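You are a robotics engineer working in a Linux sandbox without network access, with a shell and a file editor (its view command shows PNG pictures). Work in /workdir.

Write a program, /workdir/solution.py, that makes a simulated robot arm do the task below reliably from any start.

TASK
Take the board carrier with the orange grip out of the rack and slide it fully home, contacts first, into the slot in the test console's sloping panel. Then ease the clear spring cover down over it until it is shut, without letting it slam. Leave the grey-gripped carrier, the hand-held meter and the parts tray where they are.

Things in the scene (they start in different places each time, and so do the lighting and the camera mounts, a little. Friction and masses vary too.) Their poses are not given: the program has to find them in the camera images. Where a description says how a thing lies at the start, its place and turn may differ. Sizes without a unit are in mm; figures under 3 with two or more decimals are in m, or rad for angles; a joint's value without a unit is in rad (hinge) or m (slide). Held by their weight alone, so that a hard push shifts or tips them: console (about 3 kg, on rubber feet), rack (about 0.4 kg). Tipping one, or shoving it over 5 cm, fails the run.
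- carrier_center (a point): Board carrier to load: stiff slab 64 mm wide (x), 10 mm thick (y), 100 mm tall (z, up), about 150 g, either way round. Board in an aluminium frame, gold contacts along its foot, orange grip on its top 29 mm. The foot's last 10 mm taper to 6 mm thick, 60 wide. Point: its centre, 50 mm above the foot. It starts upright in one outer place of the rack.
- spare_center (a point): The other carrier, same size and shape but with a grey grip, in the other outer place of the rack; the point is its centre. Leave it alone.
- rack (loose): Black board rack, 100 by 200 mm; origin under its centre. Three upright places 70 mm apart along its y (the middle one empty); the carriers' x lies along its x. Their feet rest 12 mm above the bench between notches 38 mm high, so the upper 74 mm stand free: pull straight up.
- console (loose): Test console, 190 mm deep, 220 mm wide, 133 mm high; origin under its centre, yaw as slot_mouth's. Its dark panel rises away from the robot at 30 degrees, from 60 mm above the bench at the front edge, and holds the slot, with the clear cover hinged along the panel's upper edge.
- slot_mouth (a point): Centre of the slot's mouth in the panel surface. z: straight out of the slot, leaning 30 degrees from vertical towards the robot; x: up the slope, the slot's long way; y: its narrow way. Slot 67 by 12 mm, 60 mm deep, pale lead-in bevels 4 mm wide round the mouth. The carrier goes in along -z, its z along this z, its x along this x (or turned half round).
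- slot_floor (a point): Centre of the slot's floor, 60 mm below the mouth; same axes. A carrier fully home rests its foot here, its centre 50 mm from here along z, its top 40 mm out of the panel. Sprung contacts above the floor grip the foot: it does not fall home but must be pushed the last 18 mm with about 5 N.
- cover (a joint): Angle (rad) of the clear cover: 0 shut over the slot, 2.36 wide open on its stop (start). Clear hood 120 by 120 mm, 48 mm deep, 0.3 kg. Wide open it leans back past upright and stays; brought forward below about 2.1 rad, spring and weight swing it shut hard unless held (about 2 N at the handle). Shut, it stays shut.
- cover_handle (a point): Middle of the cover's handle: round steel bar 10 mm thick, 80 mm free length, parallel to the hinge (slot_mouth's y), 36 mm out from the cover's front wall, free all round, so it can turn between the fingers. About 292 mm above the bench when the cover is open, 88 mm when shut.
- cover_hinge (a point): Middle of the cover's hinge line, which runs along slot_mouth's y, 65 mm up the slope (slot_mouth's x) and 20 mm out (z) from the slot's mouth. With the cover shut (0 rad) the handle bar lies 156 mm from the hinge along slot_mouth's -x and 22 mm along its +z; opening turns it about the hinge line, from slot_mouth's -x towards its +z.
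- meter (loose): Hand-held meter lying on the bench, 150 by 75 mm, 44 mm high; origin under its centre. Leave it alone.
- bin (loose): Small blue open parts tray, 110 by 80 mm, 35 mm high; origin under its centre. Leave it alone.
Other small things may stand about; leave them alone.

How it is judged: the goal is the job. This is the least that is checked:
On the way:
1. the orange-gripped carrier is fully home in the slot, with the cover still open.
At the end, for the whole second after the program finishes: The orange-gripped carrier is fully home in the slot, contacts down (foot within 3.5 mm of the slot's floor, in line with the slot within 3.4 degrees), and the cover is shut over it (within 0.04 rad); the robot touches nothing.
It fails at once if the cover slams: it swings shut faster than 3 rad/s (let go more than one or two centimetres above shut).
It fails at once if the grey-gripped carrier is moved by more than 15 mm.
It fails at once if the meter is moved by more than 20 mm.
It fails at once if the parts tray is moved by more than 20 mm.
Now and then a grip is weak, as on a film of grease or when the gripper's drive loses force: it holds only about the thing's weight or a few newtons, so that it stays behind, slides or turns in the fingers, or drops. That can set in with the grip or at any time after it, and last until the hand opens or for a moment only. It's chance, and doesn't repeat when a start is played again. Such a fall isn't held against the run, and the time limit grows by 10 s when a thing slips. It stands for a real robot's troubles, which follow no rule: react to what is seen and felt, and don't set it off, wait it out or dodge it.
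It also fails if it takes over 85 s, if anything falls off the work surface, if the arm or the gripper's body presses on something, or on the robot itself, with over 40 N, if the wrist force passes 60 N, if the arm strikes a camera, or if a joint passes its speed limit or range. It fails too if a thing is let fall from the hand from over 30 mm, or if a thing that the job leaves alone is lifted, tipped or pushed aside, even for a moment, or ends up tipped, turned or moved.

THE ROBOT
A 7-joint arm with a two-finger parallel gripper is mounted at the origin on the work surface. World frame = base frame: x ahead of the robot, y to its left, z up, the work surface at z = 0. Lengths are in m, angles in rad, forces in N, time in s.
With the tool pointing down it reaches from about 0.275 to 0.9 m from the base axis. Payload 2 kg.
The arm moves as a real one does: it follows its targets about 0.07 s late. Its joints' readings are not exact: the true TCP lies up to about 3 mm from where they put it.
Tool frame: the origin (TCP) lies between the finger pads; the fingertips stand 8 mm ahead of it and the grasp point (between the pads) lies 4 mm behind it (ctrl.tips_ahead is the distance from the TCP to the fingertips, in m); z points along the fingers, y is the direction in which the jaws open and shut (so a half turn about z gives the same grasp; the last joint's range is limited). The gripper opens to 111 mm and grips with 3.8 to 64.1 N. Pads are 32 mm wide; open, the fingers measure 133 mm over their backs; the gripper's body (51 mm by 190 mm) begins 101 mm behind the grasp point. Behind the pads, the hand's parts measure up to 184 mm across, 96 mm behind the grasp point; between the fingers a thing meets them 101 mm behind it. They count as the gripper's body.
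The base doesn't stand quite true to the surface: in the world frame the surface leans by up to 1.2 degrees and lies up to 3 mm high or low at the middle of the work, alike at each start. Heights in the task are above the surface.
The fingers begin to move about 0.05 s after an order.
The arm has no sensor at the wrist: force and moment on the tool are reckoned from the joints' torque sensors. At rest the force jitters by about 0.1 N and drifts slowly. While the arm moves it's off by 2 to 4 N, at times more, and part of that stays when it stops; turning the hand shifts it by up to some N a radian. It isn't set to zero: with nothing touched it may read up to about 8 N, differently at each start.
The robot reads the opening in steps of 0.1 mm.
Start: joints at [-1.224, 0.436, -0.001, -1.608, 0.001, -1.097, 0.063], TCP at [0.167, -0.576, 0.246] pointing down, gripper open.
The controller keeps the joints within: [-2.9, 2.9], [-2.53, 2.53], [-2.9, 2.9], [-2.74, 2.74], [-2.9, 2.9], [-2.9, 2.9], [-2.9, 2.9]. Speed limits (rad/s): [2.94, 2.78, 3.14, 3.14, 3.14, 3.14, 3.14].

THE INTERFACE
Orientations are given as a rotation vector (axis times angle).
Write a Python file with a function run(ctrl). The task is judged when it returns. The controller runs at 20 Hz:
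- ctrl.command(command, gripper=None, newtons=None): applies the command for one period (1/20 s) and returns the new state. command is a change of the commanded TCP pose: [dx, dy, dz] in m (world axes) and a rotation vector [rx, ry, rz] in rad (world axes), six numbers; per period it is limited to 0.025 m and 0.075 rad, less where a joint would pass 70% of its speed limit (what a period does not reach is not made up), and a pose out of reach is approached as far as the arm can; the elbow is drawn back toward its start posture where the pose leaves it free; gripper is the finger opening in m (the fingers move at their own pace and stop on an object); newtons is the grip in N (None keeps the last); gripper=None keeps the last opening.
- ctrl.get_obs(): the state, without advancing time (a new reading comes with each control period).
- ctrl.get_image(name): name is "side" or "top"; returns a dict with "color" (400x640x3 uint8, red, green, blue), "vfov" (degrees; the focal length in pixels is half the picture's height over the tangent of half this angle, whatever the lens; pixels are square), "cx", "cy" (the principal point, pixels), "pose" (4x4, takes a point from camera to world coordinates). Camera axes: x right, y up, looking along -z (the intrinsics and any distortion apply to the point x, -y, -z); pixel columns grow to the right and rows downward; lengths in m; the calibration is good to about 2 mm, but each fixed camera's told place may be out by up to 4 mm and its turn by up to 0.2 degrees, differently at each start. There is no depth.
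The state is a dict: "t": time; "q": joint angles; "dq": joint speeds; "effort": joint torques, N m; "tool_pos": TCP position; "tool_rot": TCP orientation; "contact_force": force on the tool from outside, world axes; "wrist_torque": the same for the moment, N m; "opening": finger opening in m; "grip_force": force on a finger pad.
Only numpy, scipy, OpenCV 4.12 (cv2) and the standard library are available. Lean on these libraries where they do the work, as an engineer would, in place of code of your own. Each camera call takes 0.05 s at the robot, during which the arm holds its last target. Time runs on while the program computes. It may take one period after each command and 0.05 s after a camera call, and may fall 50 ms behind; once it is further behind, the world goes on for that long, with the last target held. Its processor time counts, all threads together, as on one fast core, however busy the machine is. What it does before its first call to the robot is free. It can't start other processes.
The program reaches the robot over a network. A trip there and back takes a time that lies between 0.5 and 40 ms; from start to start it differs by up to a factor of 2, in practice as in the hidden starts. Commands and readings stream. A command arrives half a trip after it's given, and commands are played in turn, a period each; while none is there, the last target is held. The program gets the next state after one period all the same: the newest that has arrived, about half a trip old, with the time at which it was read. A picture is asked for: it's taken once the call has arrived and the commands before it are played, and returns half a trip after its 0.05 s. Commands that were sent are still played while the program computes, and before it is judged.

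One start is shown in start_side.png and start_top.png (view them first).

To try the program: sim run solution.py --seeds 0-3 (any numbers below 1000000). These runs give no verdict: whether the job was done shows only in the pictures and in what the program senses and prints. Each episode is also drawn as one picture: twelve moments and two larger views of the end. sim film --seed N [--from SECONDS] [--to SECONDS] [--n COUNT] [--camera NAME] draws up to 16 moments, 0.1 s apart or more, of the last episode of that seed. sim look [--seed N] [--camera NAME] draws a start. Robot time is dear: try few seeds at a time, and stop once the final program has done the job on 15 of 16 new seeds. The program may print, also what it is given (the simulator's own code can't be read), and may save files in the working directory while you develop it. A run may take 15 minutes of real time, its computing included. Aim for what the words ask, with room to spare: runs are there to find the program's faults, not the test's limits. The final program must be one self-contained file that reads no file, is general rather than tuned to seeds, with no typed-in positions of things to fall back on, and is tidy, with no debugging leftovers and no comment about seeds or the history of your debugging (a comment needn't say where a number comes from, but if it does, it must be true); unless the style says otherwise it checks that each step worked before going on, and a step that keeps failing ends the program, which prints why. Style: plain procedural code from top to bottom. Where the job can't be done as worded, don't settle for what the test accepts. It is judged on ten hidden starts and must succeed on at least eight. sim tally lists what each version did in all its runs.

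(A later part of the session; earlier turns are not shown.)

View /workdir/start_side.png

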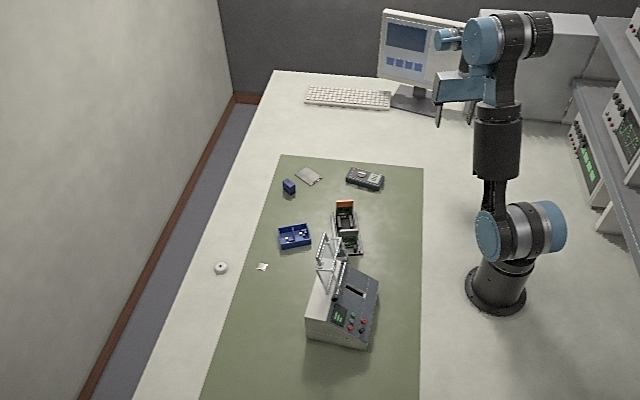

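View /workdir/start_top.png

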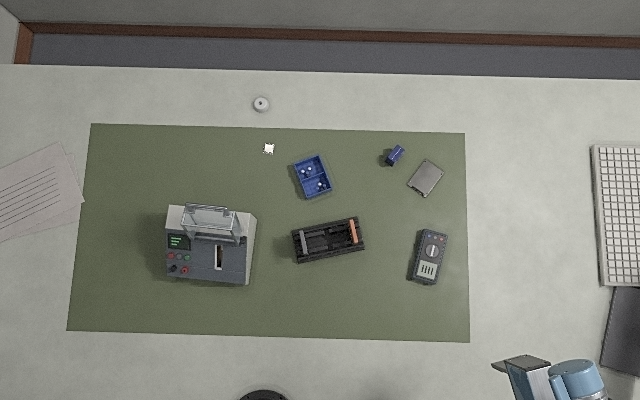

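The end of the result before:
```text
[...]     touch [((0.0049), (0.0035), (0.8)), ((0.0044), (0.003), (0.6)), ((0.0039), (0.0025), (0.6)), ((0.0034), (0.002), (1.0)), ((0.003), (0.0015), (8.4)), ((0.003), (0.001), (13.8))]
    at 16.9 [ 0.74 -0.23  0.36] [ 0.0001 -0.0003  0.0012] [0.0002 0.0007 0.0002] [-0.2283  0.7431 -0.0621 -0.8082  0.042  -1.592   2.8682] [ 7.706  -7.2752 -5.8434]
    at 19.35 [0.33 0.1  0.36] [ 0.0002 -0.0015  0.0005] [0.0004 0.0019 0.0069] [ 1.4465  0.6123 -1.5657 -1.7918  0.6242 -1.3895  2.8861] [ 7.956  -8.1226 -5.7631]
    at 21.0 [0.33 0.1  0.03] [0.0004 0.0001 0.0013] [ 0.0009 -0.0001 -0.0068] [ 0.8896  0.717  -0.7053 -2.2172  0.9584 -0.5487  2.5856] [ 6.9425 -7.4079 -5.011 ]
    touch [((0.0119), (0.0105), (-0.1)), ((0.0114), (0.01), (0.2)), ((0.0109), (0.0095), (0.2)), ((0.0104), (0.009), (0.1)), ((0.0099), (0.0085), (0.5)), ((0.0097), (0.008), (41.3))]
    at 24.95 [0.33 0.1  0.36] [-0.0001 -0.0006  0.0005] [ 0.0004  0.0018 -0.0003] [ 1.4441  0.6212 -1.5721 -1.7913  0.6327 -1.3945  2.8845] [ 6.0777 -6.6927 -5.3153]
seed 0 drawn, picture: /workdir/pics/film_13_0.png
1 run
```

```bash
cd /workdir; cat > an.py <<'E'
import pickle,glob,cv2,numpy as np
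from scipy.optimize import least_squares
np.set_printoptions(precision=4,suppress=True,linewidth=150)
def load():
    out=[]
    for f in sorted(glob.glob('data/cap*')):
        d=pickle.load(open(f,'rb'))
        out.append([dict(d[n][0],color=np.mean([i['color'] for i in d[n]],0).astype(np.float32)) for n in('top','side')])
    return out
def proj(v,P):
    f=200/np.tan(np.radians(v['vfov']/2));c=(np.asarray(P)-v['pose'][:3,3])@v['pose'][:3,:3]
    return np.stack([v['cx']+f*c[...,0]/-c[...,2],v['cy']-f*c[...,1]/-c[...,2]],-1)
def back(v,uv,z):
    f=200/np.tan(np.radians(v['vfov']/2));d=v['pose'][:3,:3]@[(uv[0]-v['cx'])/f,-(uv[1]-v['cy'])/f,-1];o=v['pose'][:3,3]
    return o+d*(z-o[2])/d[2]
if __name__=='__main__':
  from scipy.ndimage import map_coordinates
  A=[]
  for vs in load():
    cs=[];bow=[]
    for v in vs:
        c=v['color'];m=((c[...,1]-c[...,2])/(c[...,1]+1)>.1)&(c[...,1]>c[...,0]+3)
        m=cv2.morphologyEx(m.astype('u1'),cv2.MORPH_OPEN,np.ones((3,3)))
        k=max(cv2.findContours(m,0,1)[0],key=cv2.contourArea);q=cv2.approxPolyN(cv2.convexHull(k),4).reshape(4,2).astype(float)
        L=[]
        for a,b in zip(q,np.roll(q,-1,0)):
            t=(b-a)/np.linalg.norm(b-a);n=np.array([-t[1],t[0]]);s=np.linspace(.03,.97,80);o=np.arange(-4,4.01,.1)
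            P=a+s[:,None]*(b-a);G=P[:,None]+o[None,:,None]*n
            g=np.abs(np.gradient(map_coordinates(cv2.GaussianBlur(c.mean(2),(0,0),.8),[G[...,1],G[...,0]]),axis=1));e=o[g.argmax(1)]
            bow.append(np.polyfit(2*s-1,e,2)[0])
            l=cv2.fitLine((P+e[:,None]*n).astype('f4'),cv2.DIST_HUBER,0,.01,.01).ravel();L.append(np.cross([l[2],l[3],1],[l[2]+l[0],l[3]+l[1],1]))
        q=[np.cross(L[i-1],L[i]) for i in range(4)];q=[p[:2]/p[2] for p in q]
        q.sort(key=lambda p:(back(v,p,0)[1]>0,back(v,p,0)[0]>.5));cs.append(q)
    r=[]
    for i in range(2):
        s=least_squares(lambda P:np.r_[proj(vs[0],P)-cs[0][i],proj(vs[1],P)-cs[1][i]],[.5,0,0]);r+=list(s.x)
    r+=list(np.ravel([back(vs[0],p,0)[:2] for p in cs[0]]))
    print(np.array(r),np.round(bow,1));A.append(r)
  print(np.median(A,0))
E
python3 an.py
```

View /workdir/pics/film_13_0.png

```text
[ 0.2753 -0.4775  0.279   1.3292 -1.0363 -1.467   0.2376 -0.5682  0.8541 -0.5643  0.2359  0.5863  0.8563  0.5808] [ 0.  -0.2  0.   0.  -0.  -0.   0.9 -0.5]
[ 0.2382 -0.5729  0.0019  0.8582 -0.5739 -0.0079  0.239  -0.5736  0.8572 -0.5714  0.2373  0.5817  0.8575  0.5765] [-0.1 -0.  -0.2 -0.1 -0.  -0.   0.5  0. ]
[ 0.2674 -0.6928 -0.3302  0.8348 -0.64   -0.2368  0.2358 -0.5778  0.8542 -0.5731  0.2334  0.5777  0.8532  0.5725] [ 0.  -0.2 -0.1  0.  -2.8 -0.1 -0.2 -2.9]
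[ 0.3531 -0.591  -0.019   0.8644 -0.59   -0.0166  0.2366 -0.5719  0.856  -0.5844  0.239   0.5746  0.8582  0.5681] [-0.  -0.3  0.   3.5 -3.2 -0.3 -0.  -0.2]
[ 0.2405 -0.5748 -0.0012  0.8621 -0.5758 -0.0113  0.2422 -0.5746  0.8614 -0.5724  0.2438  0.5817  0.8642  0.5744] [ 0.  -0.1 -0.2  0.3 -0.  -0.   0.1 -0. ]
[ 0.2402 -0.5758 -0.0077  0.8627 -0.5756 -0.0172  0.241  -0.5734  0.8575 -0.5702  0.2405  0.5797  0.8597  0.5741] [ 0.  -0.  -0.2  0.1  0.   0.  -0.   0. ]
[ 0.2747 -0.4916  0.241   1.3458 -1.076  -1.5073  0.2397 -0.5726  0.8578 -0.571   0.242   0.5816  0.862   0.575 ] [ 0.3 -0.  -0.2  0.2 -0.   0.  -2.9  1.3]
[ 0.032  -0.5575  0.0255  0.3912 -0.5512 -0.0052  0.2376 -0.5742  0.8577 -0.5704  0.2353  0.5816  0.8552  0.5771] [-0.   0.1 -0.3 -0.1  0.8  0.2  3.3  0.3]
[ 0.3379 -0.5758  0.0085  0.8621 -0.5666  0.001   0.244  -0.5731  0.8609 -0.5668  0.2392  0.5805  0.8579  0.5771] [ 0.2  0.3 -0.2  0.   1.5  0.   0.  -0. ]
[ 0.2406 -0.5746  0.0041  0.8615 -0.5752 -0.0068  0.2415 -0.576   0.8621 -0.5731  0.2417  0.5806  0.8623  0.5756] [-0.1 -0.1 -0.  -0.   0.  -0.   0.   0. ]
[ 0.2377 -0.5779 -0.0076  0.8623 -0.5808 -0.021   0.2389 -0.5755  0.8566 -0.5741  0.2414  0.5792  0.8621  0.5719] [ 0.1  0.  -0.2  0.  -0.  -0.  -0.   0. ]
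[ 0.2401 -0.5656  0.0172  0.8538 -0.5653  0.006   0.2356 -0.5714  0.8532 -0.5672  0.2337  0.5836  0.8542  0.5776] [-0.  -0.  -0.2 -0.  -0.   0.   0.  -0. ]
[ 0.2405 -0.5747  0.003   0.8621 -0.5757 -0.014   0.239  -0.5735  0.8574 -0.5712  0.2391  0.5811  0.8581  0.5753]
```

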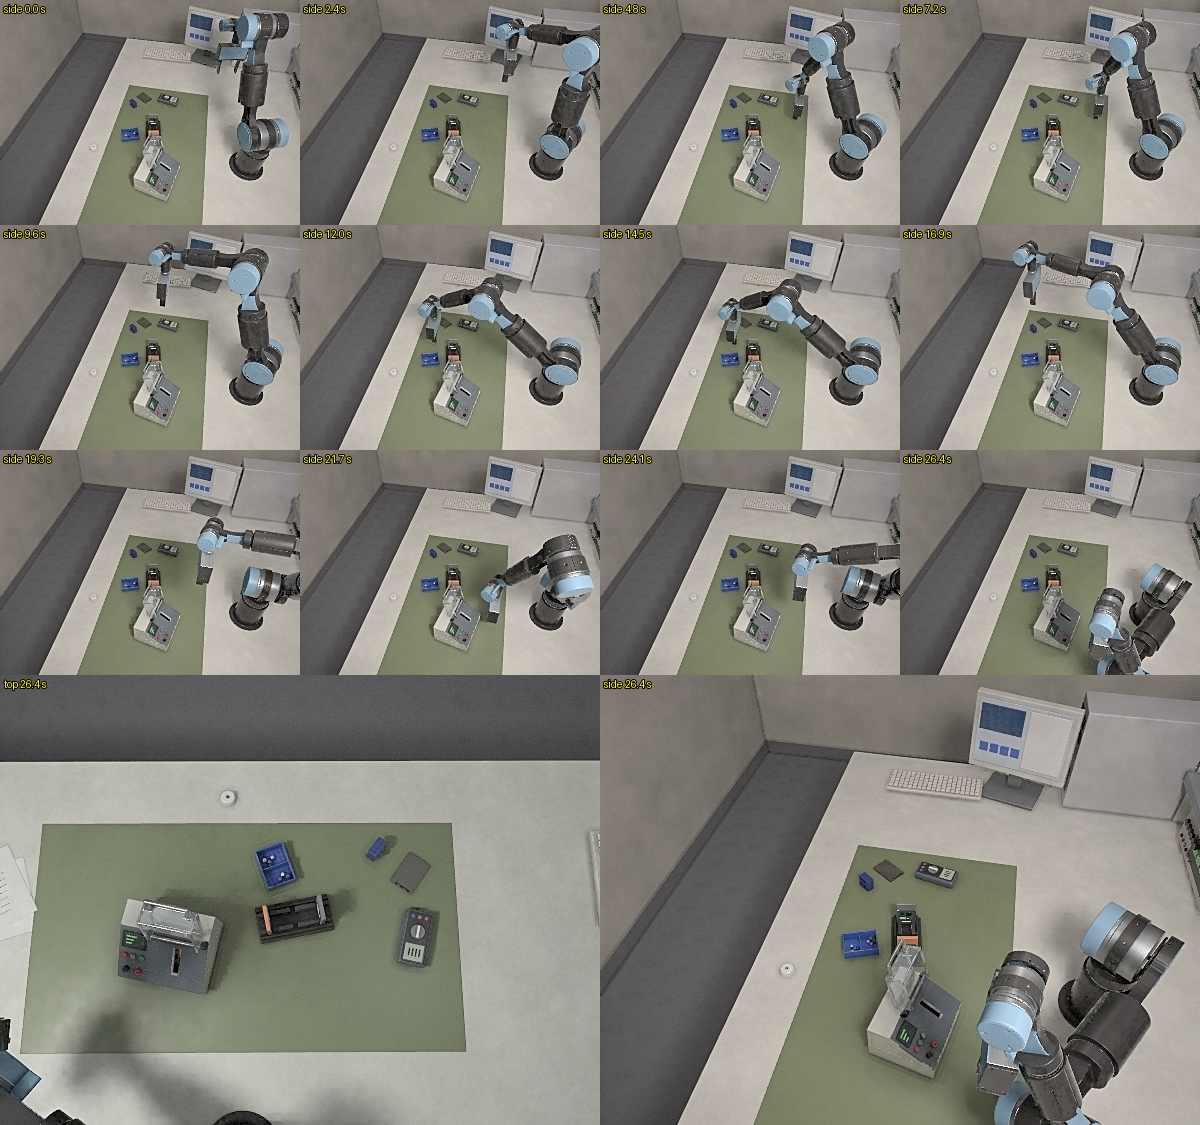

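```bash
cd /workdir; cat > kin.py <<'E'
import numpy as np
from scipy.spatial.transform import Rotation as R
from scipy.optimize import least_squares
np.set_printoptions(precision=3,suppress=True,linewidth=150)
D=[([-1.2236,.437,-.0011,-1.609,.0007,-1.0971,.063],[.1674,-.5757,.2458]),
([-0.5359,0.1034,-0.1272,-1.772,0.013,-1.2687,2.4754],[.3299,-.3003,.3604]),
([-0.5894,0.5517,-0.0816,-2.1516,0.0998,-0.4407,2.392],[.3307,-.3006,.0318]),
([-0.246,0.7326,-0.0148,-0.819,0.0097,-1.5898,2.8839],[.7404,-.2299,.3619]),
([-0.2247,0.954,-0.0567,-1.2175,0.0551,-0.9729,2.8539],[.7397,-.2311,.0313]),
([1.4465,0.6123,-1.5657,-1.7918,0.6242,-1.3895,2.8861],[.3302,.0985,.3605]),
([0.8896,0.717,-0.7053,-2.2172,0.9584,-0.5487,2.5856],[.3304,.1001,.0313])]
def fk(q,a,pts=False):
    off=[[0,0,a[0]],[0,a[1],a[2]],[a[7],a[3],0],[a[8],0,a[4]],[0,a[5],0],[0,0,a[6]],[0,0,0]]
    ax=np.array([[0,0,1],[0,1,0],[0,0,1],[0,-1,0],[0,0,1],[0,-1,0],[0,0,1]]);r=R.identity();p=np.zeros(3);P=[]
    for i in range(7): r=r*R.from_rotvec(ax[i]*q[i]);p=p+r.apply(off[i]);P.append(p)
    return P if pts else (p,r)
s=least_squares(lambda a:np.r_[np.ravel([fk(q,a)[0]-p for q,p in D]),a*1e-4],[.3,0,.4,0,.4,0,.3,0,0]);a=s.x
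print(a,abs(s.fun).max(),fk(D[0][0],a)[1].as_rotvec())
for x,y,yaw in[(.36,.05,0),(.36,.2,.2),(.36,.2,-.3),(.5,.1,0)]:
  q=np.array([0,.4,0,-1.6,0,-1.1,0])
  for t in(30,45,55,65,75):
    r=R.from_euler('ZYZ',[yaw,np.pi-np.radians(t),np.pi])
    def f(q):
        p,rr=fk(q,a);return np.r_[p-[x,y,.088],(rr*R.from_euler('z',np.pi)*r.inv()).as_rotvec(),q[2]*.01]
    q=least_squares(f,q).x;print(x,y,yaw,t,q,fk(q,a,1)[4])
E
python3 kin.py
cat > an2.py <<'E'
from an import *
from scipy.spatial.transform import Rotation as R
bench=lambda p:-.0015-.016*(p[0]-.55)+.0015*p[1]
RB=R.from_rotvec([.0015,.016,0])
def blobs(s,th):
    n,l,st,_=cv2.connectedComponentsWithStats((s>th).astype('u1'));o=[]
    for i in range(1,n):
        y,x=np.nonzero(l==i);w=s[y,x]-th
        if len(x)>5:o.append((np.average(x,weights=w),np.average(y,weights=w),len(x)))
    return np.array(o)
T=[[],[]]
for vs in load():
    v=vs[0];c=v['color'];b=blobs((c[...,0]-c[...,1])/(c.sum(2)+20),.1);b=b[np.argsort(b[:,0])][:2];b=b[np.argsort(b[:,1])]
    A=back(v,b[0],.1);B=back(v,b[1],.08);A=back(v,b[0],.097+bench(A));B=back(v,b[1],.077+bench(B))
    yaw=np.arctan2(*(A-B)[1::-1])-np.radians(48.5);print(np.linalg.norm(A-B),np.degrees(yaw),A)
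    r=(RB*R.from_euler('ZY',[yaw,-np.pi/6])).as_matrix();m=(A+B)/2+r@[.03,-.1,0];m[2]=.0975+bench(m)
    for k,v in enumerate(vs):
        X,Y=np.meshgrid(np.arange(120,-120,-.25)/1e3,np.arange(170,-110,-.25)/1e3,indexing='ij')
        uv=proj(v,m+X[...,None]*r[:,0]+Y[...,None]*r[:,1]).astype('f4');T[k].append(cv2.remap(v['color'],uv,None,cv2.INTER_CUBIC))
out=[]
for t in T:
    mask=np.zeros(t[0].shape[:2],'u1');mask[220:770,110:1000]=1
    for it in range(2):
        M=np.mean(t,0).mean(2);n=[]
        for i in t:
            w=cv2.findTransformECC(M,i.mean(2),np.eye(2,3,dtype='f4'),cv2.MOTION_EUCLIDEAN,(3,30,1e-4),mask,5)[1];n.append(cv2.warpAffine(i,w,M.shape[::-1],flags=cv2.WARP_INVERSE_MAP|1))
        t=n
    M=np.clip(np.mean(t,0)*1.4,0,255).astype('u1')[...,::-1].copy();np.save('data/mean%d.npy'%len(out),np.mean(t,0))
    for x in range(-100,101,20):
        cv2.putText(M,str(x),(0,(120-x)*4),0,.5,(0,255,255))
        for y in range(-100,161,20): cv2.circle(M,((170-y)*4,(120-x)*4),1,(0,255,255));cv2.putText(M,str(y),((170-y)*4,15),0,.5,(0,255,255))
    out.append(M)
cv2.imwrite('v.png',out[0]);cv2.imwrite('v2.png',out[1])
E
python3 an2.py
```

View /workdir/v.png

View /workdir/v2.png

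```text
[ 0.31   0.09   0.528 -0.078  0.422 -0.05   0.35  -0.     0.   ] 7.635687978627126e-05 [-1.885 -2.511 -0.002]
0.36 0.05 0 30 [ 0.425  0.311  0.    -2.704  0.543  0.411 -0.132] [0.185 0.05  0.391]
0.36 0.05 0 45 [ 0.685  0.899  0.    -2.959  0.471  1.396  0.435] [0.113 0.05  0.335]
0.36 0.05 0 55 [ 0.746  1.81   0.189 -3.084  1.067  2.346  1.183] [0.084 0.058 0.285]
0.36 0.05 0 65 [ 0.777  2.374 -0.162 -2.982  1.489  2.424  2.066] [0.045 0.053 0.233]
0.36 0.05 0 75 [ 1.112  2.085 -0.    -2.818  1.374  2.06   1.651] [0.022 0.05  0.178]
0.36 0.2 0.2 30 [ 0.775  0.337  0.    -2.524  1.029  0.323 -0.494] [0.189 0.165 0.391]
0.36 0.2 0.2 45 [ 1.042  0.607 -0.    -2.723  0.725  0.919  0.176] [0.118 0.151 0.335]
0.36 0.2 0.2 55 [ 1.207  0.951  0.    -2.791  0.791  1.343  0.513] [0.079 0.143 0.289]
0.36 0.2 0.2 65 [ 1.337  1.292  0.    -2.779  0.968  1.623  0.816] [0.049 0.137 0.236]
0.36 0.2 0.2 75 [ 1.413  1.507  0.    -2.698  1.163  1.741  0.98 ] [0.029 0.133 0.178]
0.36 0.2 -0.3 30 [ 1.626  0.759 -0.779 -2.392 -0.152 -0.024  1.491] [0.193 0.252 0.391]
0.36 0.2 -0.3 45 [ 1.888  1.1   -0.884 -2.394  0.313  0.071  1.34 ] [0.124 0.273 0.335]
0.36 0.2 -0.3 55 [ 2.028  1.342 -0.906 -2.397  0.329  0.086  1.541] [0.086 0.285 0.288]
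0.36 0.2 -0.3 65 [ 2.159  1.584 -0.912 -2.392  0.17   0.05   1.904] [0.057 0.294 0.236]
0.36 0.2 -0.3 75 [ 2.269  1.775 -0.891 -2.375 -0.111 -0.033  2.342] [0.037 0.3   0.178]
0.5 0.1 0 30 [ 0.329  0.408 -0.    -2.315  1.107  0.182 -0.813] [0.325 0.1   0.391]
0.5 0.1 0 45 [ 0.494  0.558 -0.    -2.548  0.511  0.755 -0.024] [0.253 0.1   0.335]
0.5 0.1 0 55 [ 0.574  0.768  0.    -2.637  0.5    1.187  0.153] [0.214 0.1   0.289]
0.5 0.1 0 65 [ 0.644  1.038 -0.    -2.667  0.576  1.6    0.327] [0.183 0.1   0.236]
0.5 0.1 0 75 [ 0.689  1.287  0.    -2.628  0.71   1.913  0.491] [0.162 0.1   0.178]
0.051929399807421776 10.071876150947457 [0.5213 0.1899 0.0962]
0.05467137964710843 -11.356385406121655 [0.4735 0.2314 0.0971]
0.05417564054105804 -12.029131167647064 [0.4445 0.3522 0.0977]
0.05456993134056637 -5.201612764492042 [0.4511 0.2929 0.0975]
0.054178179883276285 -13.826653287666344 [0.4942 0.2867 0.0968]
0.05375827244225296 -11.933270933022579 [0.5391 0.3685 0.0962]
0.054245743882980285 -8.746463014375871 [0.6175 0.2318 0.0948]
0.20976058561830935 -138.02789576222162 [1.1359 0.4075 0.0868]
0.05378446499401357 -11.752821711734963 [0.5522 0.3869 0.096 ]
0.0547906793098984 -6.193040387718478 [0.5485 0.2375 0.0959]
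0.9284902219937495 -1.604558372983034 [1.0993 0.7839 0.088 ]
0.05501541749696447 -4.386340116804961 [0.5833 0.1621 0.0952]
```

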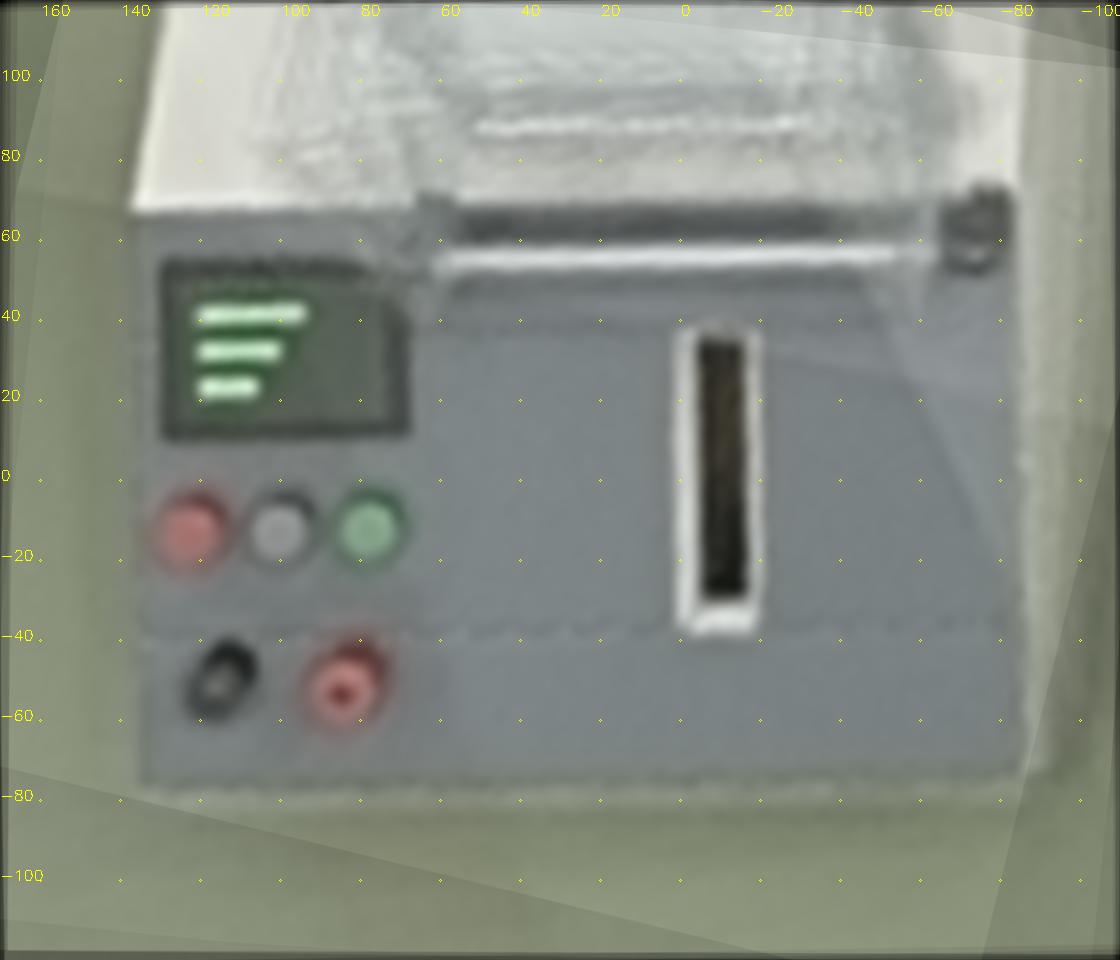

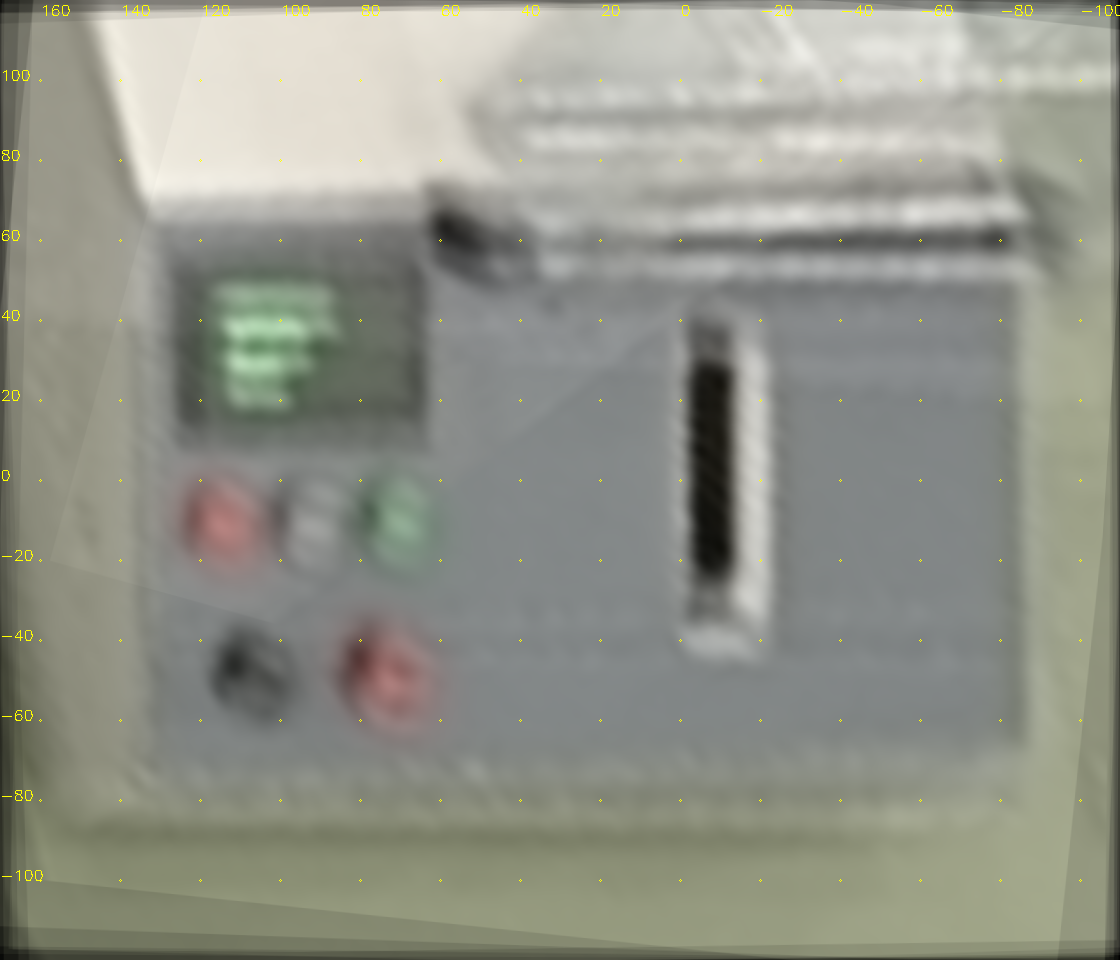

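```bash
cd /workdir; cat > vis.py <<'E'
from an import *
import itertools,time
from scipy.special import expit
from scipy.spatial.transform import Rotation as R
bench=lambda p:-.0015-.016*(p[0]-.55)+.0015*p[1]
RB=R.from_rotvec([.0015,.016,0])
def rect(x0,x1,y0,y1,z=0): return np.array([[x0,y0,z],[x1,y0,z],[x1,y1,z],[x0,y1,z]],float)
def disc(x,y,z,r): a=np.arange(8)*np.pi/4; return np.c_[x+r*np.cos(a),y+r*np.sin(a),z+0*a]
A0=dict(yl=146,xt=69,xf=-75,sx0=11,sx1=56,sy0=77,sy1=139,sz=2,bx=32.5,by=130,bd=9,bz=3,d=5,kx=-10,ky=108,kd=22,kz=5,jx=-47,jy0=91,jy1=122,jz=7)
def faces(a):
    F=[rect(-90,80,a['yl']-235,40),rect(-90,80,40,a['yl']+15),rect(-90,a['xf'],-90,160)]
    t=rect(a['xt']-5,a['xt']+20,-74,a['yl']);t[:,2]=-(t[:,0]-a['xt'])*.577;F.append(t)
    F+=[rect(a['xf'],a['xt'],a['yl']-220,a['yl']),rect(a['sx0'],a['sx1'],a['sy0'],a['sy1'],a['sz'])]
    F+=[rect(a['bx']+i*a['bd']-2,a['bx']+i*a['bd']+2,a['by']-22-6*i,a['by'],a['bz']) for i in(-1,0,1)]
    F+=[disc(a['kx'],a['ky']+i*a['kd'],a['kz'],8) for i in(-1,0,1)]+[disc(a['jx'],a[k],a['jz'],8) for k in('jy0','jy1')]
    o=rect(-37.5,37.5,-10,10);n=rect(-33.5,33.5,-6,6,-a['d'])
    F+=[np.array([o[i-1],o[i],n[i],n[i-1]]) for i in range(4)]+[n]
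    return F
def frame(p): return (RB*R.from_euler('ZY',[p[2],-np.pi/6])).as_matrix(),np.array([p[0],p[1],.0975+bench(p)])
def cover(q,px):
    e=np.roll(q,-1,0)-q;n=np.c_[-e[:,1],e[:,0]]/np.linalg.norm(e,axis=1)[:,None]
    n*=np.sign(n[0]@(q.mean(0)-q[0]));return expit(4*(n@px-(n*q).sum(1)[:,None])).prod(0)
def mk(v,p):
    r,m=frame(p);q=proj(v,rect(-81,77,-80,152)@r.T/1e3+m);x,y,w,h=cv2.boundingRect(q.astype('f4'))
    px=np.mgrid[y:y+h,x:x+w][::-1].reshape(2,-1);ok=(cover(q,px)>.5)&(cover(proj(v,rect(44,100,-100,95)@r.T/1e3+m),px)<.5)
    I=v['color'][y:y+h,x:x+w].reshape(-1,3)[ok];px=px[:,ok]
    def res(p,a):
        r,m=frame(p);free=np.ones(px.shape[1]);L=[]
        for f in faces(a)[::-1]:
            c=np.minimum(cover(proj(v,f@r.T/1e3+m),px),free);L.append(c);free=free-c
        L=np.array(L+[free]+list((px-px.mean(1)[:,None])/50));return (L.T@np.linalg.solve(L@L.T+1e-3*np.eye(len(L)),L@I)-I).ravel()
    return res
def blobs(s,th):
    n,l,st,c=cv2.connectedComponentsWithStats((s>th).astype('u1'));return c[1:][st[1:,4]>5]
J=[]
for vs in load():
    v=vs[0];c=v['color'];b=blobs((c[...,0]-c[...,1])/(c.sum(2)+20),.1);b=b[b[:,1]>110];b=b[np.argsort(b[:,0])][:2];b=b[np.argsort(b[:,1])]
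    A=back(v,b[0],.097);B=back(v,b[1],.078);yaw=np.arctan2(*(A-B)[1::-1])-np.radians(48.5);m=(A+B)/2+frame([0,0,yaw])[0]@[.03,-.11,0]
    for v in vs:
        p=np.r_[m[:2],yaw]
        f=mk(v,p);p=min([p+[i,j,0] for i in np.arange(-.009,.01,.003) for j in np.arange(-.012,.013,.004)],key=lambda p:(f(p,A0)**2).sum())
        J.append([v,p])
a=dict(A0)
for it in range(7):
    H=0;g=0
    for j in J:
        f=mk(*j);s=least_squares(f,j[1],args=(a,),x_scale=[1,1,10],xtol=1e-5);j[1]=s.x
        D=np.array([(f(s.x,dict(a,**{k:a[k]+.01}))-s.fun)/.01 for k in a]).T;D-=s.jac@np.linalg.lstsq(s.jac,D,rcond=None)[0];H=H+D.T@D;g=g+D.T@s.fun
    a={k:a[k]-d for k,d in zip(a,np.linalg.solve(H+500*np.eye(len(a)),g))}
    print({k:round(float(x),1) for k,x in a.items()},s.fun.std())
for t,s in zip(J[::2],J[1::2]): print(t[1]*[1,1,57.3],(s[1]-t[1])*[1e3,1e3,57.3])
E
OMP_NUM_THREADS=1 python3 vis.py
```

```text
{'yl': 144.9, 'xt': 69.7, 'xf': -74.8, 'sx0': 11.3, 'sx1': 57.6, 'sy0': 75.3, 'sy1': 138.7, 'sz': 1.0, 'bx': 35.6, 'by': 128.5, 'bd': 9.1, 'bz': 3.4, 'd': 5.6, 'kx': -8.7, 'ky': 107.5, 'kd': 22.1, 'kz': 4.2, 'jx': -45.5, 'jy0': 91.5, 'jy1': 122.2, 'jz': 4.2} 12.928300264656015
{'yl': 144.7, 'xt': 69.8, 'xf': -75.0, 'sx0': 12.1, 'sx1': 58.1, 'sy0': 75.6, 'sy1': 138.3, 'sz': 0.7, 'bx': 36.5, 'by': 128.0, 'bd': 9.1, 'bz': 3.8, 'd': 5.7, 'kx': -8.1, 'ky': 107.2, 'kd': 22.2, 'kz': 4.9, 'jx': -45.0, 'jy0': 91.7, 'jy1': 122.3, 'jz': 2.6} 10.912306230743571
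{'yl': 144.7, 'xt': 69.9, 'xf': -75.1, 'sx0': 12.0, 'sx1': 58.1, 'sy0': 75.5, 'sy1': 138.4, 'sz': 0.7, 'bx': 36.4, 'by': 128.1, 'bd': 9.1, 'bz': 3.8, 'd': 5.7, 'kx': -7.9, 'ky': 106.9, 'kd': 22.4, 'kz': 6.1, 'jx': -45.0, 'jy0': 91.6, 'jy1': 122.2, 'jz': 1.6} 10.791835821451759
{'yl': 144.7, 'xt': 69.9, 'xf': -75.1, 'sx0': 12.0, 'sx1': 58.0, 'sy0': 75.5, 'sy1': 138.4, 'sz': 0.7, 'bx': 36.4, 'by': 128.1, 'bd': 9.1, 'bz': 3.8, 'd': 5.7, 'kx': -7.7, 'ky': 106.8, 'kd': 22.4, 'kz': 6.9, 'jx': -45.0, 'jy0': 91.4, 'jy1': 122.1, 'jz': 0.9} 10.723040563749302
{'yl': 144.7, 'xt': 69.9, 'xf': -75.1, 'sx0': 12.0, 'sx1': 58.1, 'sy0': 75.5, 'sy1': 138.4, 'sz': 0.7, 'bx': 36.4, 'by': 128.1, 'bd': 9.1, 'bz': 3.8, 'd': 5.7, 'kx': -7.8, 'ky': 106.9, 'kd': 22.3, 'kz': 6.9, 'jx': -45.0, 'jy0': 91.2, 'jy1': 122.1, 'jz': 0.5} 10.722155707467488
{'yl': 144.7, 'xt': 69.9, 'xf': -75.1, 'sx0': 12.0, 'sx1': 58.1, 'sy0': 75.5, 'sy1': 138.4, 'sz': 0.7, 'bx': 36.4, 'by': 128.1, 'bd': 9.1, 'bz': 3.8, 'd': 5.7, 'kx': -7.8, 'ky': 106.8, 'kd': 22.3, 'kz': 7.0, 'jx': -45.1, 'jy0': 91.1, 'jy1': 122.1, 'jz': 0.2} 10.727022183754013
{'yl': 144.7, 'xt': 69.9, 'xf': -75.1, 'sx0': 12.0, 'sx1': 58.1, 'sy0': 75.5, 'sy1': 138.4, 'sz': 0.7, 'bx': 36.4, 'by': 128.1, 'bd': 9.1, 'bz': 3.8, 'd': 5.7, 'kx': -7.8, 'ky': 106.9, 'kd': 22.3, 'kz': 6.9, 'jx': -45.1, 'jy0': 91.0, 'jy1': 122.1, 'jz': 0.1} 10.721846531869828
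[ 0.5516  0.0684 11.3631] [ 2.02   -7.1344  0.301 ]
[  0.4571   0.1028 -11.2717] [-3.471  -0.2206 -0.1776]
[  0.4259   0.2242 -11.8295] [ 7.4594 -1.2569  0.0156]
[ 0.4502  0.1634 -3.9026] [ 5.6376 -1.7844  0.3409]
[  0.4732   0.1619 -12.1851] [-7.329   0.1354  0.1129]
[  0.5212   0.2418 -10.5182] [-0.6916  4.7019 -0.1904]
[ 0.6075  0.1027 -8.2246] [0.6848 0.131  0.3125]
[0.4966 0.188  9.2539] [ 4.7484 -4.7883  0.2576]
[  0.5364   0.2591 -10.7951] [ 3.8993 -4.2168 -0.2278]
[ 0.5429  0.1085 -6.0081] [-5.5435 -1.8647  0.3042]
[  0.4083  -0.1225 -94.994 ] [ 26.1097  53.2692 -45.1129]
[ 0.583   0.0334 -3.2852] [ 5.9262 -7.9509  0.0336]
```

```bash
cd /workdir; cat > solution.py <<'E'
"""Load the orange-gripped carrier into the console's slot, then ease the cover shut.

Poses are 4x4 matrices in metres; the shapes matched to the pictures are in millimetres.
A hand pose is the TCP's, with z up the fingers (towards the wrist) and y across the jaws.
A carrier pose has its origin in the middle of the carrier's top edge.
"""
import itertools
from types import SimpleNamespace

import cv2
import numpy as np
from scipy.optimize import least_squares
from scipy.spatial.transform import Rotation
from scipy.special import expit

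CAMERAS = ("top", "side")
PERIOD = 0.05
TOOL_TO_HAND = np.diag([1.0, -1.0, -1.0, 1.0])

# The robot's mounting: the bench is the plane z = a x + b y + c (measured by touch and by camera).
BENCH_PLANE = np.array([-0.016, 0.0015, 0.0073])

CARRIER_HEIGHT = 0.100
CARRIER_THICKNESS = 0.010
RACKED_TOP = 0.112          # a racked carrier's top above the bench
HOME_TOP = 0.040            # a seated carrier's top above the slot's mouth
MOUTH_HEIGHT = 0.0975
PANEL_SLOPE = np.radians(30)
HINGE = np.array([0.065, 0.0, 0.020])       # from the slot's mouth
HANDLE = np.array([-0.156, 0.0, 0.022])     # from the hinge, cover shut
COVER_OPEN = 2.36
GRIP_DEPTH = 0.022          # TCP below the carrier's top


# ---------------------------------------------------------------- geometry

def shift(x=0.0, y=0.0, z=0.0):
    pose = np.eye(4)
    pose[:3, 3] = x, y, z
    return pose


def turn(x=0.0, y=0.0, z=0.0):
    pose = np.eye(4)
    pose[:3, :3] = Rotation.from_rotvec([x, y, z]).as_matrix()
    return pose


def rotvec(pose):
    return Rotation.from_matrix(pose[:3, :3]).as_rotvec()


def relative(frame, pose):
    return np.linalg.solve(frame, pose)


def place(pose, shape):
    """World points of a shape given in millimetres in the pose's frame."""
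    return np.asarray(shape) @ pose[:3, :3].T / 1000 + pose[:3, 3]


def on_bench(x, y, yaw, height):
    a, b, c = BENCH_PLANE
    return shift(x, y, a * x + b * y + c + height) @ turn(b, -a) @ turn(z=yaw)


def slot_pose(x, y, yaw):
    return on_bench(x, y, yaw, MOUTH_HEIGHT) @ turn(y=-PANEL_SLOPE)


def rect(x0, x1, y0, y1, z=0.0):
    return np.array([[x0, y0, z], [x1, y0, z], [x1, y1, z], [x0, y1, z]], float)


def disc(x, y, z, radius):
    angle = np.arange(8) * np.pi / 4
    return np.c_[x + radius * np.cos(angle), y + radius * np.sin(angle), np.full(8, z)]


def walls(low, high):
    return [np.array([low[i - 1], low[i], high[i], high[i - 1]]) for i in range(4)]


def box(x0, x1, y0, y1, z0, z1):
    """Six faces, each anticlockwise seen from outside."""
    low, high = rect(x0, x1, y0, y1, z0), rect(x0, x1, y0, y1, z1)
    return np.array([low[::-1], high] + walls(low, high))


# The console's panel about the slot's mouth, foremost faces first.
PANEL_FACES = [
    rect(-33.5, 33.5, -6, 6, -5.7),                                             # slot
    *walls(rect(-33.5, 33.5, -6, 6, -5.7), rect(-37.5, 37.5, -10, 10)),         # bevels
    *[disc(-45, y, 0, 8) for y in (91, 122)],                                   # sockets
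    *[disc(-8, y, 7, 8) for y in (84.6, 106.9, 129.2)],                         # buttons
    *[rect(x - 2, x + 2, y, 128, 3.8)                                           # lines on the screen
      for x, y in ((27.3, 112), (36.4, 106), (45.5, 100))],
    rect(12, 58, 75.5, 138.5, 0.7),                                             # screen
    rect(-75, 70, -75, 145),                                                    # dark panel
    np.array([[65, -75, 2.9], [90, -75, -11.5], [90, 145, -11.5], [65, 145, 2.9]]),  # pale top
    rect(-90, -75, -90, 160), rect(-90, 80, 40, 160), rect(-90, 80, -90, 40),   # surroundings
]
RED_MARKS = np.array([[-8, 129, 5], [-45, 91, 5]])
GREEN_MARKS = np.array([[-8, 85, 7], [36, 118, 4]])


# ---------------------------------------------------------------- vision

def look(robot, frames=1):
    """A view from each camera, averaged over some frames."""
    views = []
    for name in CAMERAS:
        shots = [robot.ctrl.get_image(name) for _ in range(frames)]
        image = np.mean([shot["color"] for shot in shots], axis=0, dtype=np.float32)
        views.append(SimpleNamespace(
            image=image,
            pose=shift(*robot.camera_trim[name]) @ shots[0]["pose"],
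            focal=len(image) / 2 / np.tan(np.radians(shots[0]["vfov"]) / 2),
            centre=np.array([shots[0]["cx"], shots[0]["cy"]])))
    return views


def project(view, points):
    local = (points - view.pose[:3, 3]) @ view.pose[:3, :3]
    return view.centre + view.focal * local[..., :2] * [-1, 1] / local[..., 2:]


def unproject(view, pixel, height):
    """The point seen at a pixel, given its height above the bench."""
    ray = view.pose[:3, :3] @ np.r_[(pixel - view.centre) * [1, -1] / view.focal, -1]
    normal = np.r_[-BENCH_PLANE[:2], 1]
    eye = view.pose[:3, 3]
    return eye + ray * (BENCH_PLANE[2] + height - normal @ eye) / (normal @ ray)


def redness(image):
    """Positive for red and orange, negative for green, whatever the brightness."""
    return (image[..., 0] - image[..., 1]) / (image.sum(axis=-1) + 20)


def reddish_blobs(view):
    """The pixels (column, row) of each red or orange patch within the arm's reach."""
    mask = (redness(view.image) > 0.08).astype(np.uint8)
    count, labels, stats, centres = cv2.connectedComponentsWithStats(mask)
    return [np.argwhere(labels == i)[:, ::-1] for i in range(1, count)
            if 6 <= stats[i, cv2.CC_STAT_AREA] <= 800
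            and np.linalg.norm(unproject(view, centres[i], 0.1)) < 0.95]


def pixels_round(view, outline, margin=0):
    """The pixels (column, row) of the picture in an outline's bounding box."""
    size = view.image.shape[1::-1]
    x0, y0 = np.clip(outline.min(axis=0) - margin, 0, size).astype(int)
    x1, y1 = np.clip(outline.max(axis=0) + margin + 2, 0, size).astype(int)
    return np.mgrid[x0:x1, y0:y1].reshape(2, -1)


def coverage(outline, pixels, sharpness=4.0):
    """The share of each pixel that a slightly blurred convex polygon covers."""
    edges = np.roll(outline, -1, axis=0) - outline
    normals = edges[:, ::-1] * [-1, 1] / np.linalg.norm(edges, axis=1, keepdims=True)
    normals *= np.sign(normals[0] @ (outline.mean(axis=0) - outline[0]))
    inside = normals @ pixels - (normals * outline).sum(axis=1, keepdims=True)
    return expit(sharpness * inside).prod(axis=0)


def paint_error(layers, values):
    """What is left of the pixel values when each layer is given its best colour."""
    layers = np.array(layers)
    colours = np.linalg.solve(layers @ layers.T + 1e-3 * np.eye(len(layers)), layers @ values)
    return (layers.T @ colours - values).ravel()


def guess_console(view):
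    """Rough (x, y, yaw) of the slot: two red marks with two green ones in the right places."""
    tint = cv2.blur(redness(view.image), (3, 3))
    marks = place(turn(y=-PANEL_SLOPE), RED_MARKS)
    span = marks[0] - marks[1]
    best, best_green = None, 0.05
    for pair in itertools.permutations(reddish_blobs(view), 2):
        first, second = (unproject(view, blob.mean(axis=0), MOUTH_HEIGHT + mark[2])
                         for blob, mark in zip(pair, marks))
        seen = first - second
        if abs(np.linalg.norm(seen) - np.linalg.norm(span)) > 0.008:
            continue
        yaw = np.angle(complex(*seen[:2]) / complex(*span[:2]))
        guess = np.r_[(second - turn(z=yaw)[:3, :3] @ marks[1])[:2], yaw]
        green = min(-cv2.getRectSubPix(tint, (3, 3), tuple(pixel)).min()
                    for pixel in project(view, place(slot_pose(*guess), GREEN_MARKS)))
        if green > best_green:
            best, best_green = guess, green
    return best


def fit_console(view, guess):
    """The (x, y, yaw) that matches the panel to one view, and the share of it explained."""
    panel, hinge = (project(view, place(slot_pose(*guess), area))
                    for area in (rect(-81, 77, -80, 152), rect(44, 100, -100, 95)))
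    pixels = pixels_round(view, panel)
    pixels = pixels[:, (coverage(panel, pixels) > 0.5) & (coverage(hinge, pixels) < 0.5)]
    values = view.image[pixels[1], pixels[0]]
    shading = list((pixels - pixels.mean(axis=1, keepdims=True)) / 50)

    def error(params):
        pose, bare, layers = slot_pose(*params), np.ones(len(values)), []
        for face in PANEL_FACES:
            layers.append(np.minimum(coverage(project(view, place(pose, face)), pixels), bare))
            bare = bare - layers[-1]
        return paint_error(layers + [bare] + shading, values)

    offsets = np.linspace(-0.012, 0.012, 7)
    start = min((guess + [dx, dy, 0] for dx in offsets for dy in offsets),
                key=lambda params: np.square(error(params)).sum())
    fit = least_squares(error, start, x_scale=[1, 1, 10], xtol=1e-5, max_nfev=25)
    return fit.x, 1 - fit.fun.var() / values.var(axis=0).mean()


def find_console(robot):
    """The slot's pose. Also trims the cameras' places so that both see it at that pose."""
    for _ in range(3):
        top, side = look(robot, 2)
        guess = guess_console(top)
        if guess is None:
            continue
        from_top, top_match = fit_console(top, guess)
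        from_side, side_match = fit_console(side, from_top)
        print("DBG console", from_top, from_side - from_top, top_match, side_match)
        if min(top_match, side_match) > 0.6 and abs(from_top[2] - from_side[2]) < 0.03:
            slot = slot_pose(*(0.6 * from_top + 0.4 * from_side))
            for name, params in zip(CAMERAS, (from_top, from_side)):
                robot.camera_trim[name] += (slot - slot_pose(*params))[:3, 3]
            return slot
    raise RuntimeError("the console cannot be found in the pictures")


GRIP_BOX = box(-32, 32, -5, 5, -29, 0)


def fit_carrier(views, pose_of, start, spread):
    """Parameters of pose_of that match the orange grip to the views."""
    areas = [pixels_round(v, project(v, place(pose_of(start), GRIP_BOX.reshape(-1, 3))), 5) for v in views]

    def error(params):
        errors = [(params - start) / spread]
        for view, pixels in zip(views, areas):
            colour = view.image[pixels[1], pixels[0]]
            corners = project(view, place(pose_of(params), GRIP_BOX[:2].reshape(-1, 3)))
            hull = corners[cv2.convexHull(corners.astype(np.float32), returnPoints=False).ravel()]
            errors.append(paint_error([coverage(hull, pixels, 2.0), np.ones(len(colour))], colour[:, 0] - colour[:, 1]) / 10)
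        return np.concatenate(errors)
    return least_squares(error, start, x_scale=spread).x


def find_carrier(robot):
    views = look(robot, 2)
    top = views[0]
    blob = max(reddish_blobs(top), key=len)
    points = np.array([unproject(top, pixel, RACKED_TOP - 0.005)[:2] for pixel in blob])
    axis = np.linalg.svd(points - points.mean(axis=0))[2][0]
    start = np.r_[points.mean(axis=0), np.arctan(axis[1] / axis[0])]
    fits = [fit_carrier([v], lambda p: on_bench(*p, RACKED_TOP), start, np.array([.01, .01, .1])) for v in views]
    print("DBG carrier", start, fits)
    return on_bench(*fits[0], RACKED_TOP)


# ---------------------------------------------------------------- motion

def hand_pose(robot):
    """The hand's pose as the joints report it."""
    return shift(*robot.state["tool_pos"]) @ turn(*robot.state["tool_rot"]) @ TOOL_TO_HAND


def difference(start, goal):
    """Translation and rotation vector, in world axes, from one pose to another."""
    return np.r_[goal[:3, 3] - start[:3, 3], rotvec(goal[:3, :3] @ start[:3, :3].T)]


def step(robot, target, opening=None, newtons=None):
    robot.state = robot.ctrl.command(difference(robot.target, target), opening, newtons)
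    robot.target = target


def rest(robot, periods):
    """Hold still and return the mean force on the hand."""
    forces = []
    for _ in range(periods):
        step(robot, robot.target)
        forces.append(robot.state["contact_force"])
    return np.mean(forces, axis=0)


def move(robot, goal, speed=0.25, max_force=15.0):
    """Move smoothly in a straight line; stop and return False on meeting something."""
    start, zero = robot.target, robot.state["contact_force"]
    way = difference(start, goal)
    length, angle = np.linalg.norm(way[:3]), np.linalg.norm(way[3:])
    count = int(max(length / speed, np.sqrt(length / 0.3), angle / 0.6) / PERIOD) + 1
    for share in (1 - np.cos(np.linspace(0, np.pi, count + 1)[1:])) / 2:
        target = turn(*share * way[3:]) @ start
        target[:3, 3] = start[:3, 3] + share * way[:3]
        step(robot, target)
        if np.linalg.norm(robot.state["contact_force"] - zero) > max_force:
            raise RuntimeError("bump")
    return True


def settle(robot):
    """With the hand in free air, take out what is left between its target and its reading."""
    goal = robot.target
    for _ in range(6):
        rest(robot, 4)
        error = difference(hand_pose(robot), goal)
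        print("DBG settle", robot.state["t"], error * 1000)
        if np.linalg.norm(error[:3]) < 0.0005 and np.linalg.norm(error[3:]) < 0.003:
            return
        robot.target = hand_pose(robot)
        move(robot, goal)


def set_jaws(robot, opening, newtons=None):
    """Order an opening and wait for the fingers to stop."""
    step(robot, robot.target, opening, newtons)
    rest(robot, 3)
    for _ in range(40):
        before = robot.state["opening"]
        rest(robot, 1)
        if abs(robot.state["opening"] - before) < 0.0002:
            return


def pinch(robot, width, newtons):
    """Close gently, moving over whenever one finger touches first. True if the thing is held."""
    zero = rest(robot, 3)
    order = robot.state["opening"]
    while order > width - 0.002:
        order -= 0.001
        step(robot, robot.target, order, 10)
        push = (robot.state["contact_force"] - zero) @ robot.target[:3, 1]
        gap = robot.state["opening"] - width
        if abs(push) > 1.0 and gap > 0.001:
            print("DBG pinch", push, gap)
            move(robot, robot.target @ shift(y=np.sign(push) * min(gap / 2, 0.004)))
            rest(robot, 3)
            zero = rest(robot, 2)
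    set_jaws(robot, 0.0, newtons)
    print("DBG pinched", robot.state["opening"], rest(robot, 2) - zero)
    return abs(robot.state["opening"] - width) < 0.003


# ---------------------------------------------------------------- the job

def handle_pose(slot, angle, lean):
    point = slot @ shift(*HINGE) @ turn(y=angle) @ shift(*HANDLE)
    return point @ turn(y=PANEL_SLOPE - angle - lean) @ shift(z=-0.006)


def run(ctrl):
    robot = SimpleNamespace(ctrl=ctrl, state=ctrl.get_obs(),
                            camera_trim={name: np.zeros(3) for name in CAMERAS})
    robot.target = hand_pose(robot)
    slot = find_console(robot)
    carrier = find_carrier(robot)
    ctrl.note(slot=slot, carrier=carrier, trim=robot.camera_trim)
    grasp = carrier @ shift(z=-GRIP_DEPTH)
    step(robot, robot.target, 0.034)
    move(robot, grasp @ shift(z=0.15))
    move(robot, grasp @ shift(z=0.045))
    settle(robot)
    move(robot, grasp, 0.05)
    rest(robot, 4)
    pinch(robot, 0.010, 40)
    look(robot)
    move(robot, robot.target @ shift(z=0.04), 0.05)
    rest(robot, 4)
    look(robot)
    move(robot, robot.target @ shift(z=0.11))
    hover = slot @ shift(z=CARRIER_HEIGHT - GRIP_DEPTH + 0.012)
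    move(robot, hover @ shift(y=-0.15, z=0.07))
    move(robot, hover @ shift(z=0.05))
    move(robot, hover)
    settle(robot)
    look(robot, 2)
    zero = rest(robot, 4)
    for _ in range(300):
        force = (robot.state["contact_force"] - zero) @ slot[:3, :3]
        depth = CARRIER_HEIGHT - GRIP_DEPTH - relative(slot, hand_pose(robot))[2, 3]
        if force[2] > 12 or depth > 0.064:
            break
        give = np.clip((force[:2] - np.clip(force[:2], -1.5, 1.5)) * 2e-5, -3e-4, 3e-4)
        step(robot, robot.target @ shift(*give, -0.0005 if depth < 0.055 else -0.0002))
    print("DBG in", depth, force)
    move(robot, robot.target @ shift(z=0.0005))
    look(robot)
    set_jaws(robot, 0.034)
    move(robot, robot.target @ shift(z=0.06))
    look(robot)
    grasp = handle_pose(slot, COVER_OPEN, -0.2)
    above = grasp @ shift(z=0.05)
    move(robot, shift(-0.12, 0, 0) @ above)
    move(robot, above)
    settle(robot)
    look(robot)
    move(robot, grasp, 0.05)
    rest(robot, 4)
    pinch(robot, 0.010, 15)
    zero = rest(robot, 4)
    offset = robot.target[:3, 3] - grasp[:3, 3]
    for share in (1 - np.cos(np.linspace(0, np.pi, 200))) / 2:
        angle = COVER_OPEN * (1 - share)
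        target = handle_pose(slot, angle, -0.2 + share * 0.85)
        radial = (slot @ turn(y=angle))[:3, :3] @ HANDLE / np.linalg.norm(HANDLE)
        force = robot.state["contact_force"] - zero
        push = force @ radial
        offset += radial * np.clip((push - np.clip(push, -3, 3)) * 2e-5, -3e-4, 3e-4)
        step(robot, shift(*offset) @ target)
        if angle < 0.1 and force @ slot[:3, 2] > 5:
            break
    rest(robot, 4)
    set_jaws(robot, 0.024)
    move(robot, robot.target @ shift(z=0.04))
    move(robot, shift(z=0.1) @ robot.target)
    look(robot)
E
cat > dev.sh <<'E'
#!/bin/bash
# usage: dev.sh seeds [extra.py]; runs solution.py inside a logging wrapper
cat solution.py $2 > dev.py
cat >> dev.py <<'P'

_run = run
def run(ctrl):
    import pickle
    np.set_printoptions(precision=4, suppress=True, linewidth=170)
    L = dict(log=[], ims=[])
    def command(c, gripper=None, newtons=None):
        if 'fault' in globals(): gripper, newtons = fault(ctrl.get_obs(), gripper, newtons)
        o = ctrl.command(c, gripper, newtons); L['log'].append(dict(o, cmd=np.array(c), g=gripper, n=newtons)); return o
    def get_image(n):
        i = ctrl.get_image(n); L['ims'].append((n, ctrl.get_obs(), i)); return i
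    try:
        _run(SimpleNamespace(command=command, get_image=get_image, get_obs=ctrl.get_obs, tips_ahead=ctrl.tips_ahead, note=L.update))
    finally:
        f = '/workdir/data/run_%d.pkl' % (L['ims'][0][2]['pose'][0, 3] * 1e6)
        q = np.array([o['q'] for o in L['log']]); print(f, 'qmin', q.min(0).round(2), 'qmax', q.max(0).round(2))
        pickle.dump(L, open(f, 'wb'))
P
sim run dev.py --seeds $1
E
chmod +x dev.sh; ./dev.sh 0
```

```text
seed 0: stopped at 27.94 s: the program stopped with an error, or used up its computing time (27.94 s, 0.53 s of it while the program computed)
  peaks (forces smoothed over 0.04 s; joint_speed as a share of its limit): {'wrist_N': 20.56, 'joint_speed': 0.71}
  printed:
    Traceback (most recent call last):
      File "/workdir/dev.py", line 435, in run
        _run(SimpleNamespace(command=command, get_image=get_image, get_obs=ctrl.get_obs, tips_ahead=ctrl.tips_ahead, note=L.update))
        ~~~~^^^^^^^^^^^^^^^^^^^^^^^^^^^^^^^^^^^^^^^^^^^^^^^^^^^^^^^^^^^^^^^^^^^^^^^^^^^^^^^^^^^^^^^^^^^^^^^^^^^^^^^^^^^^^^^^^^^^^^^^
      File "/workdir/dev.py", line 403, in run
        move(robot, grasp, 0.05)
        ~~~~^^^^^^^^^^^^^^^^^^^^
      File "/workdir/dev.py", line 303, in move
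        raise RuntimeError("bump")
    RuntimeError: bump
    DBG console [ 0.4732  0.1619 -0.2127] [-0.0074  0.0002  0.0017] 0.7700733669289236 0.8666206494642842
    DBG carrier [ 0.5737 -0.0623  0.3413] [array([ 0.5772, -0.0611,  0.1661]), array([ 0.5752, -0.0627,  0.0573])]
    DBG settle 4.475 [ 0.6431  0.9454 -0.0564  0.1288 -0.5872  0.1232]
    DBG settle 4.775 [-1.2572 -0.438  -2.3034  0.2069  4.7937 -0.3685]
    DBG settle 5.075 [ 0.6757  0.0946  2.2032 -0.6727 -3.3565  0.4795]
    DBG settle 5.375 [-0.3456 -0.2215 -0.2554  0.0106  0.7667 -0.3745]
    DBG pinched 0.009882 [ 0.072   0.1833 -0.1742]
    DBG settle 12.7083 [-10.9553   6.7683   0.1624   3.1868 -30.315  -16.1107]
    DBG settle 13.1583 [-0.4091 -3.0178 -2.6921 -4.2744  4.9317 -4.8229]
    DBG settle 13.5083 [-0.3851  2.4024  2.3586  3.4455 -4.0667  4.5756]
    DBG settle 13.8583 [ 0.1483 -1.3314 -0.8425 -1.4684  1.4431 -2.4636]
    DBG settle 14.1583 [-0.061   0.721   0.4255  0.7478 -0.7532  1.3617]
    DBG settle 14.4583 [ 0.0198 -0.4839 -0.2615 -0.5318  0.4509 -0.874 ]
    DBG in 0.05940313141611833 [-0.4393 -0.2934 16.2557]
    DBG settle 25.875 [ 1.0607  0.308  11.739  17.5948 45.854   0.5052]
    DBG settle 26.275 [-0.3801 -0.1572 -1.2254 -1.0239  2.8243  0.524 ]
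    DBG settle 26.575 [ 0.8771 -0.1012  0.0654  0.5909 -1.2305 -0.5457]
    DBG settle 26.875 [-0.6114  0.1387  0.1691 -0.1323 -0.0448  0.529 ]
    DBG settle 27.125 [-0.0865 -0.1983  0.146  -0.0539 -0.2441 -0.2405]
    /workdir/data/run_419836.pkl qmin [-1.22 -0.19 -0.36 -2.56 -1.78 -1.54 -0.2 ] qmax [ 0.93  0.59  0.34 -1.31  0.04 -0.24  2.46]
seed 0 drawn, picture: /workdir/pics/film_14_0.png
1 run
```

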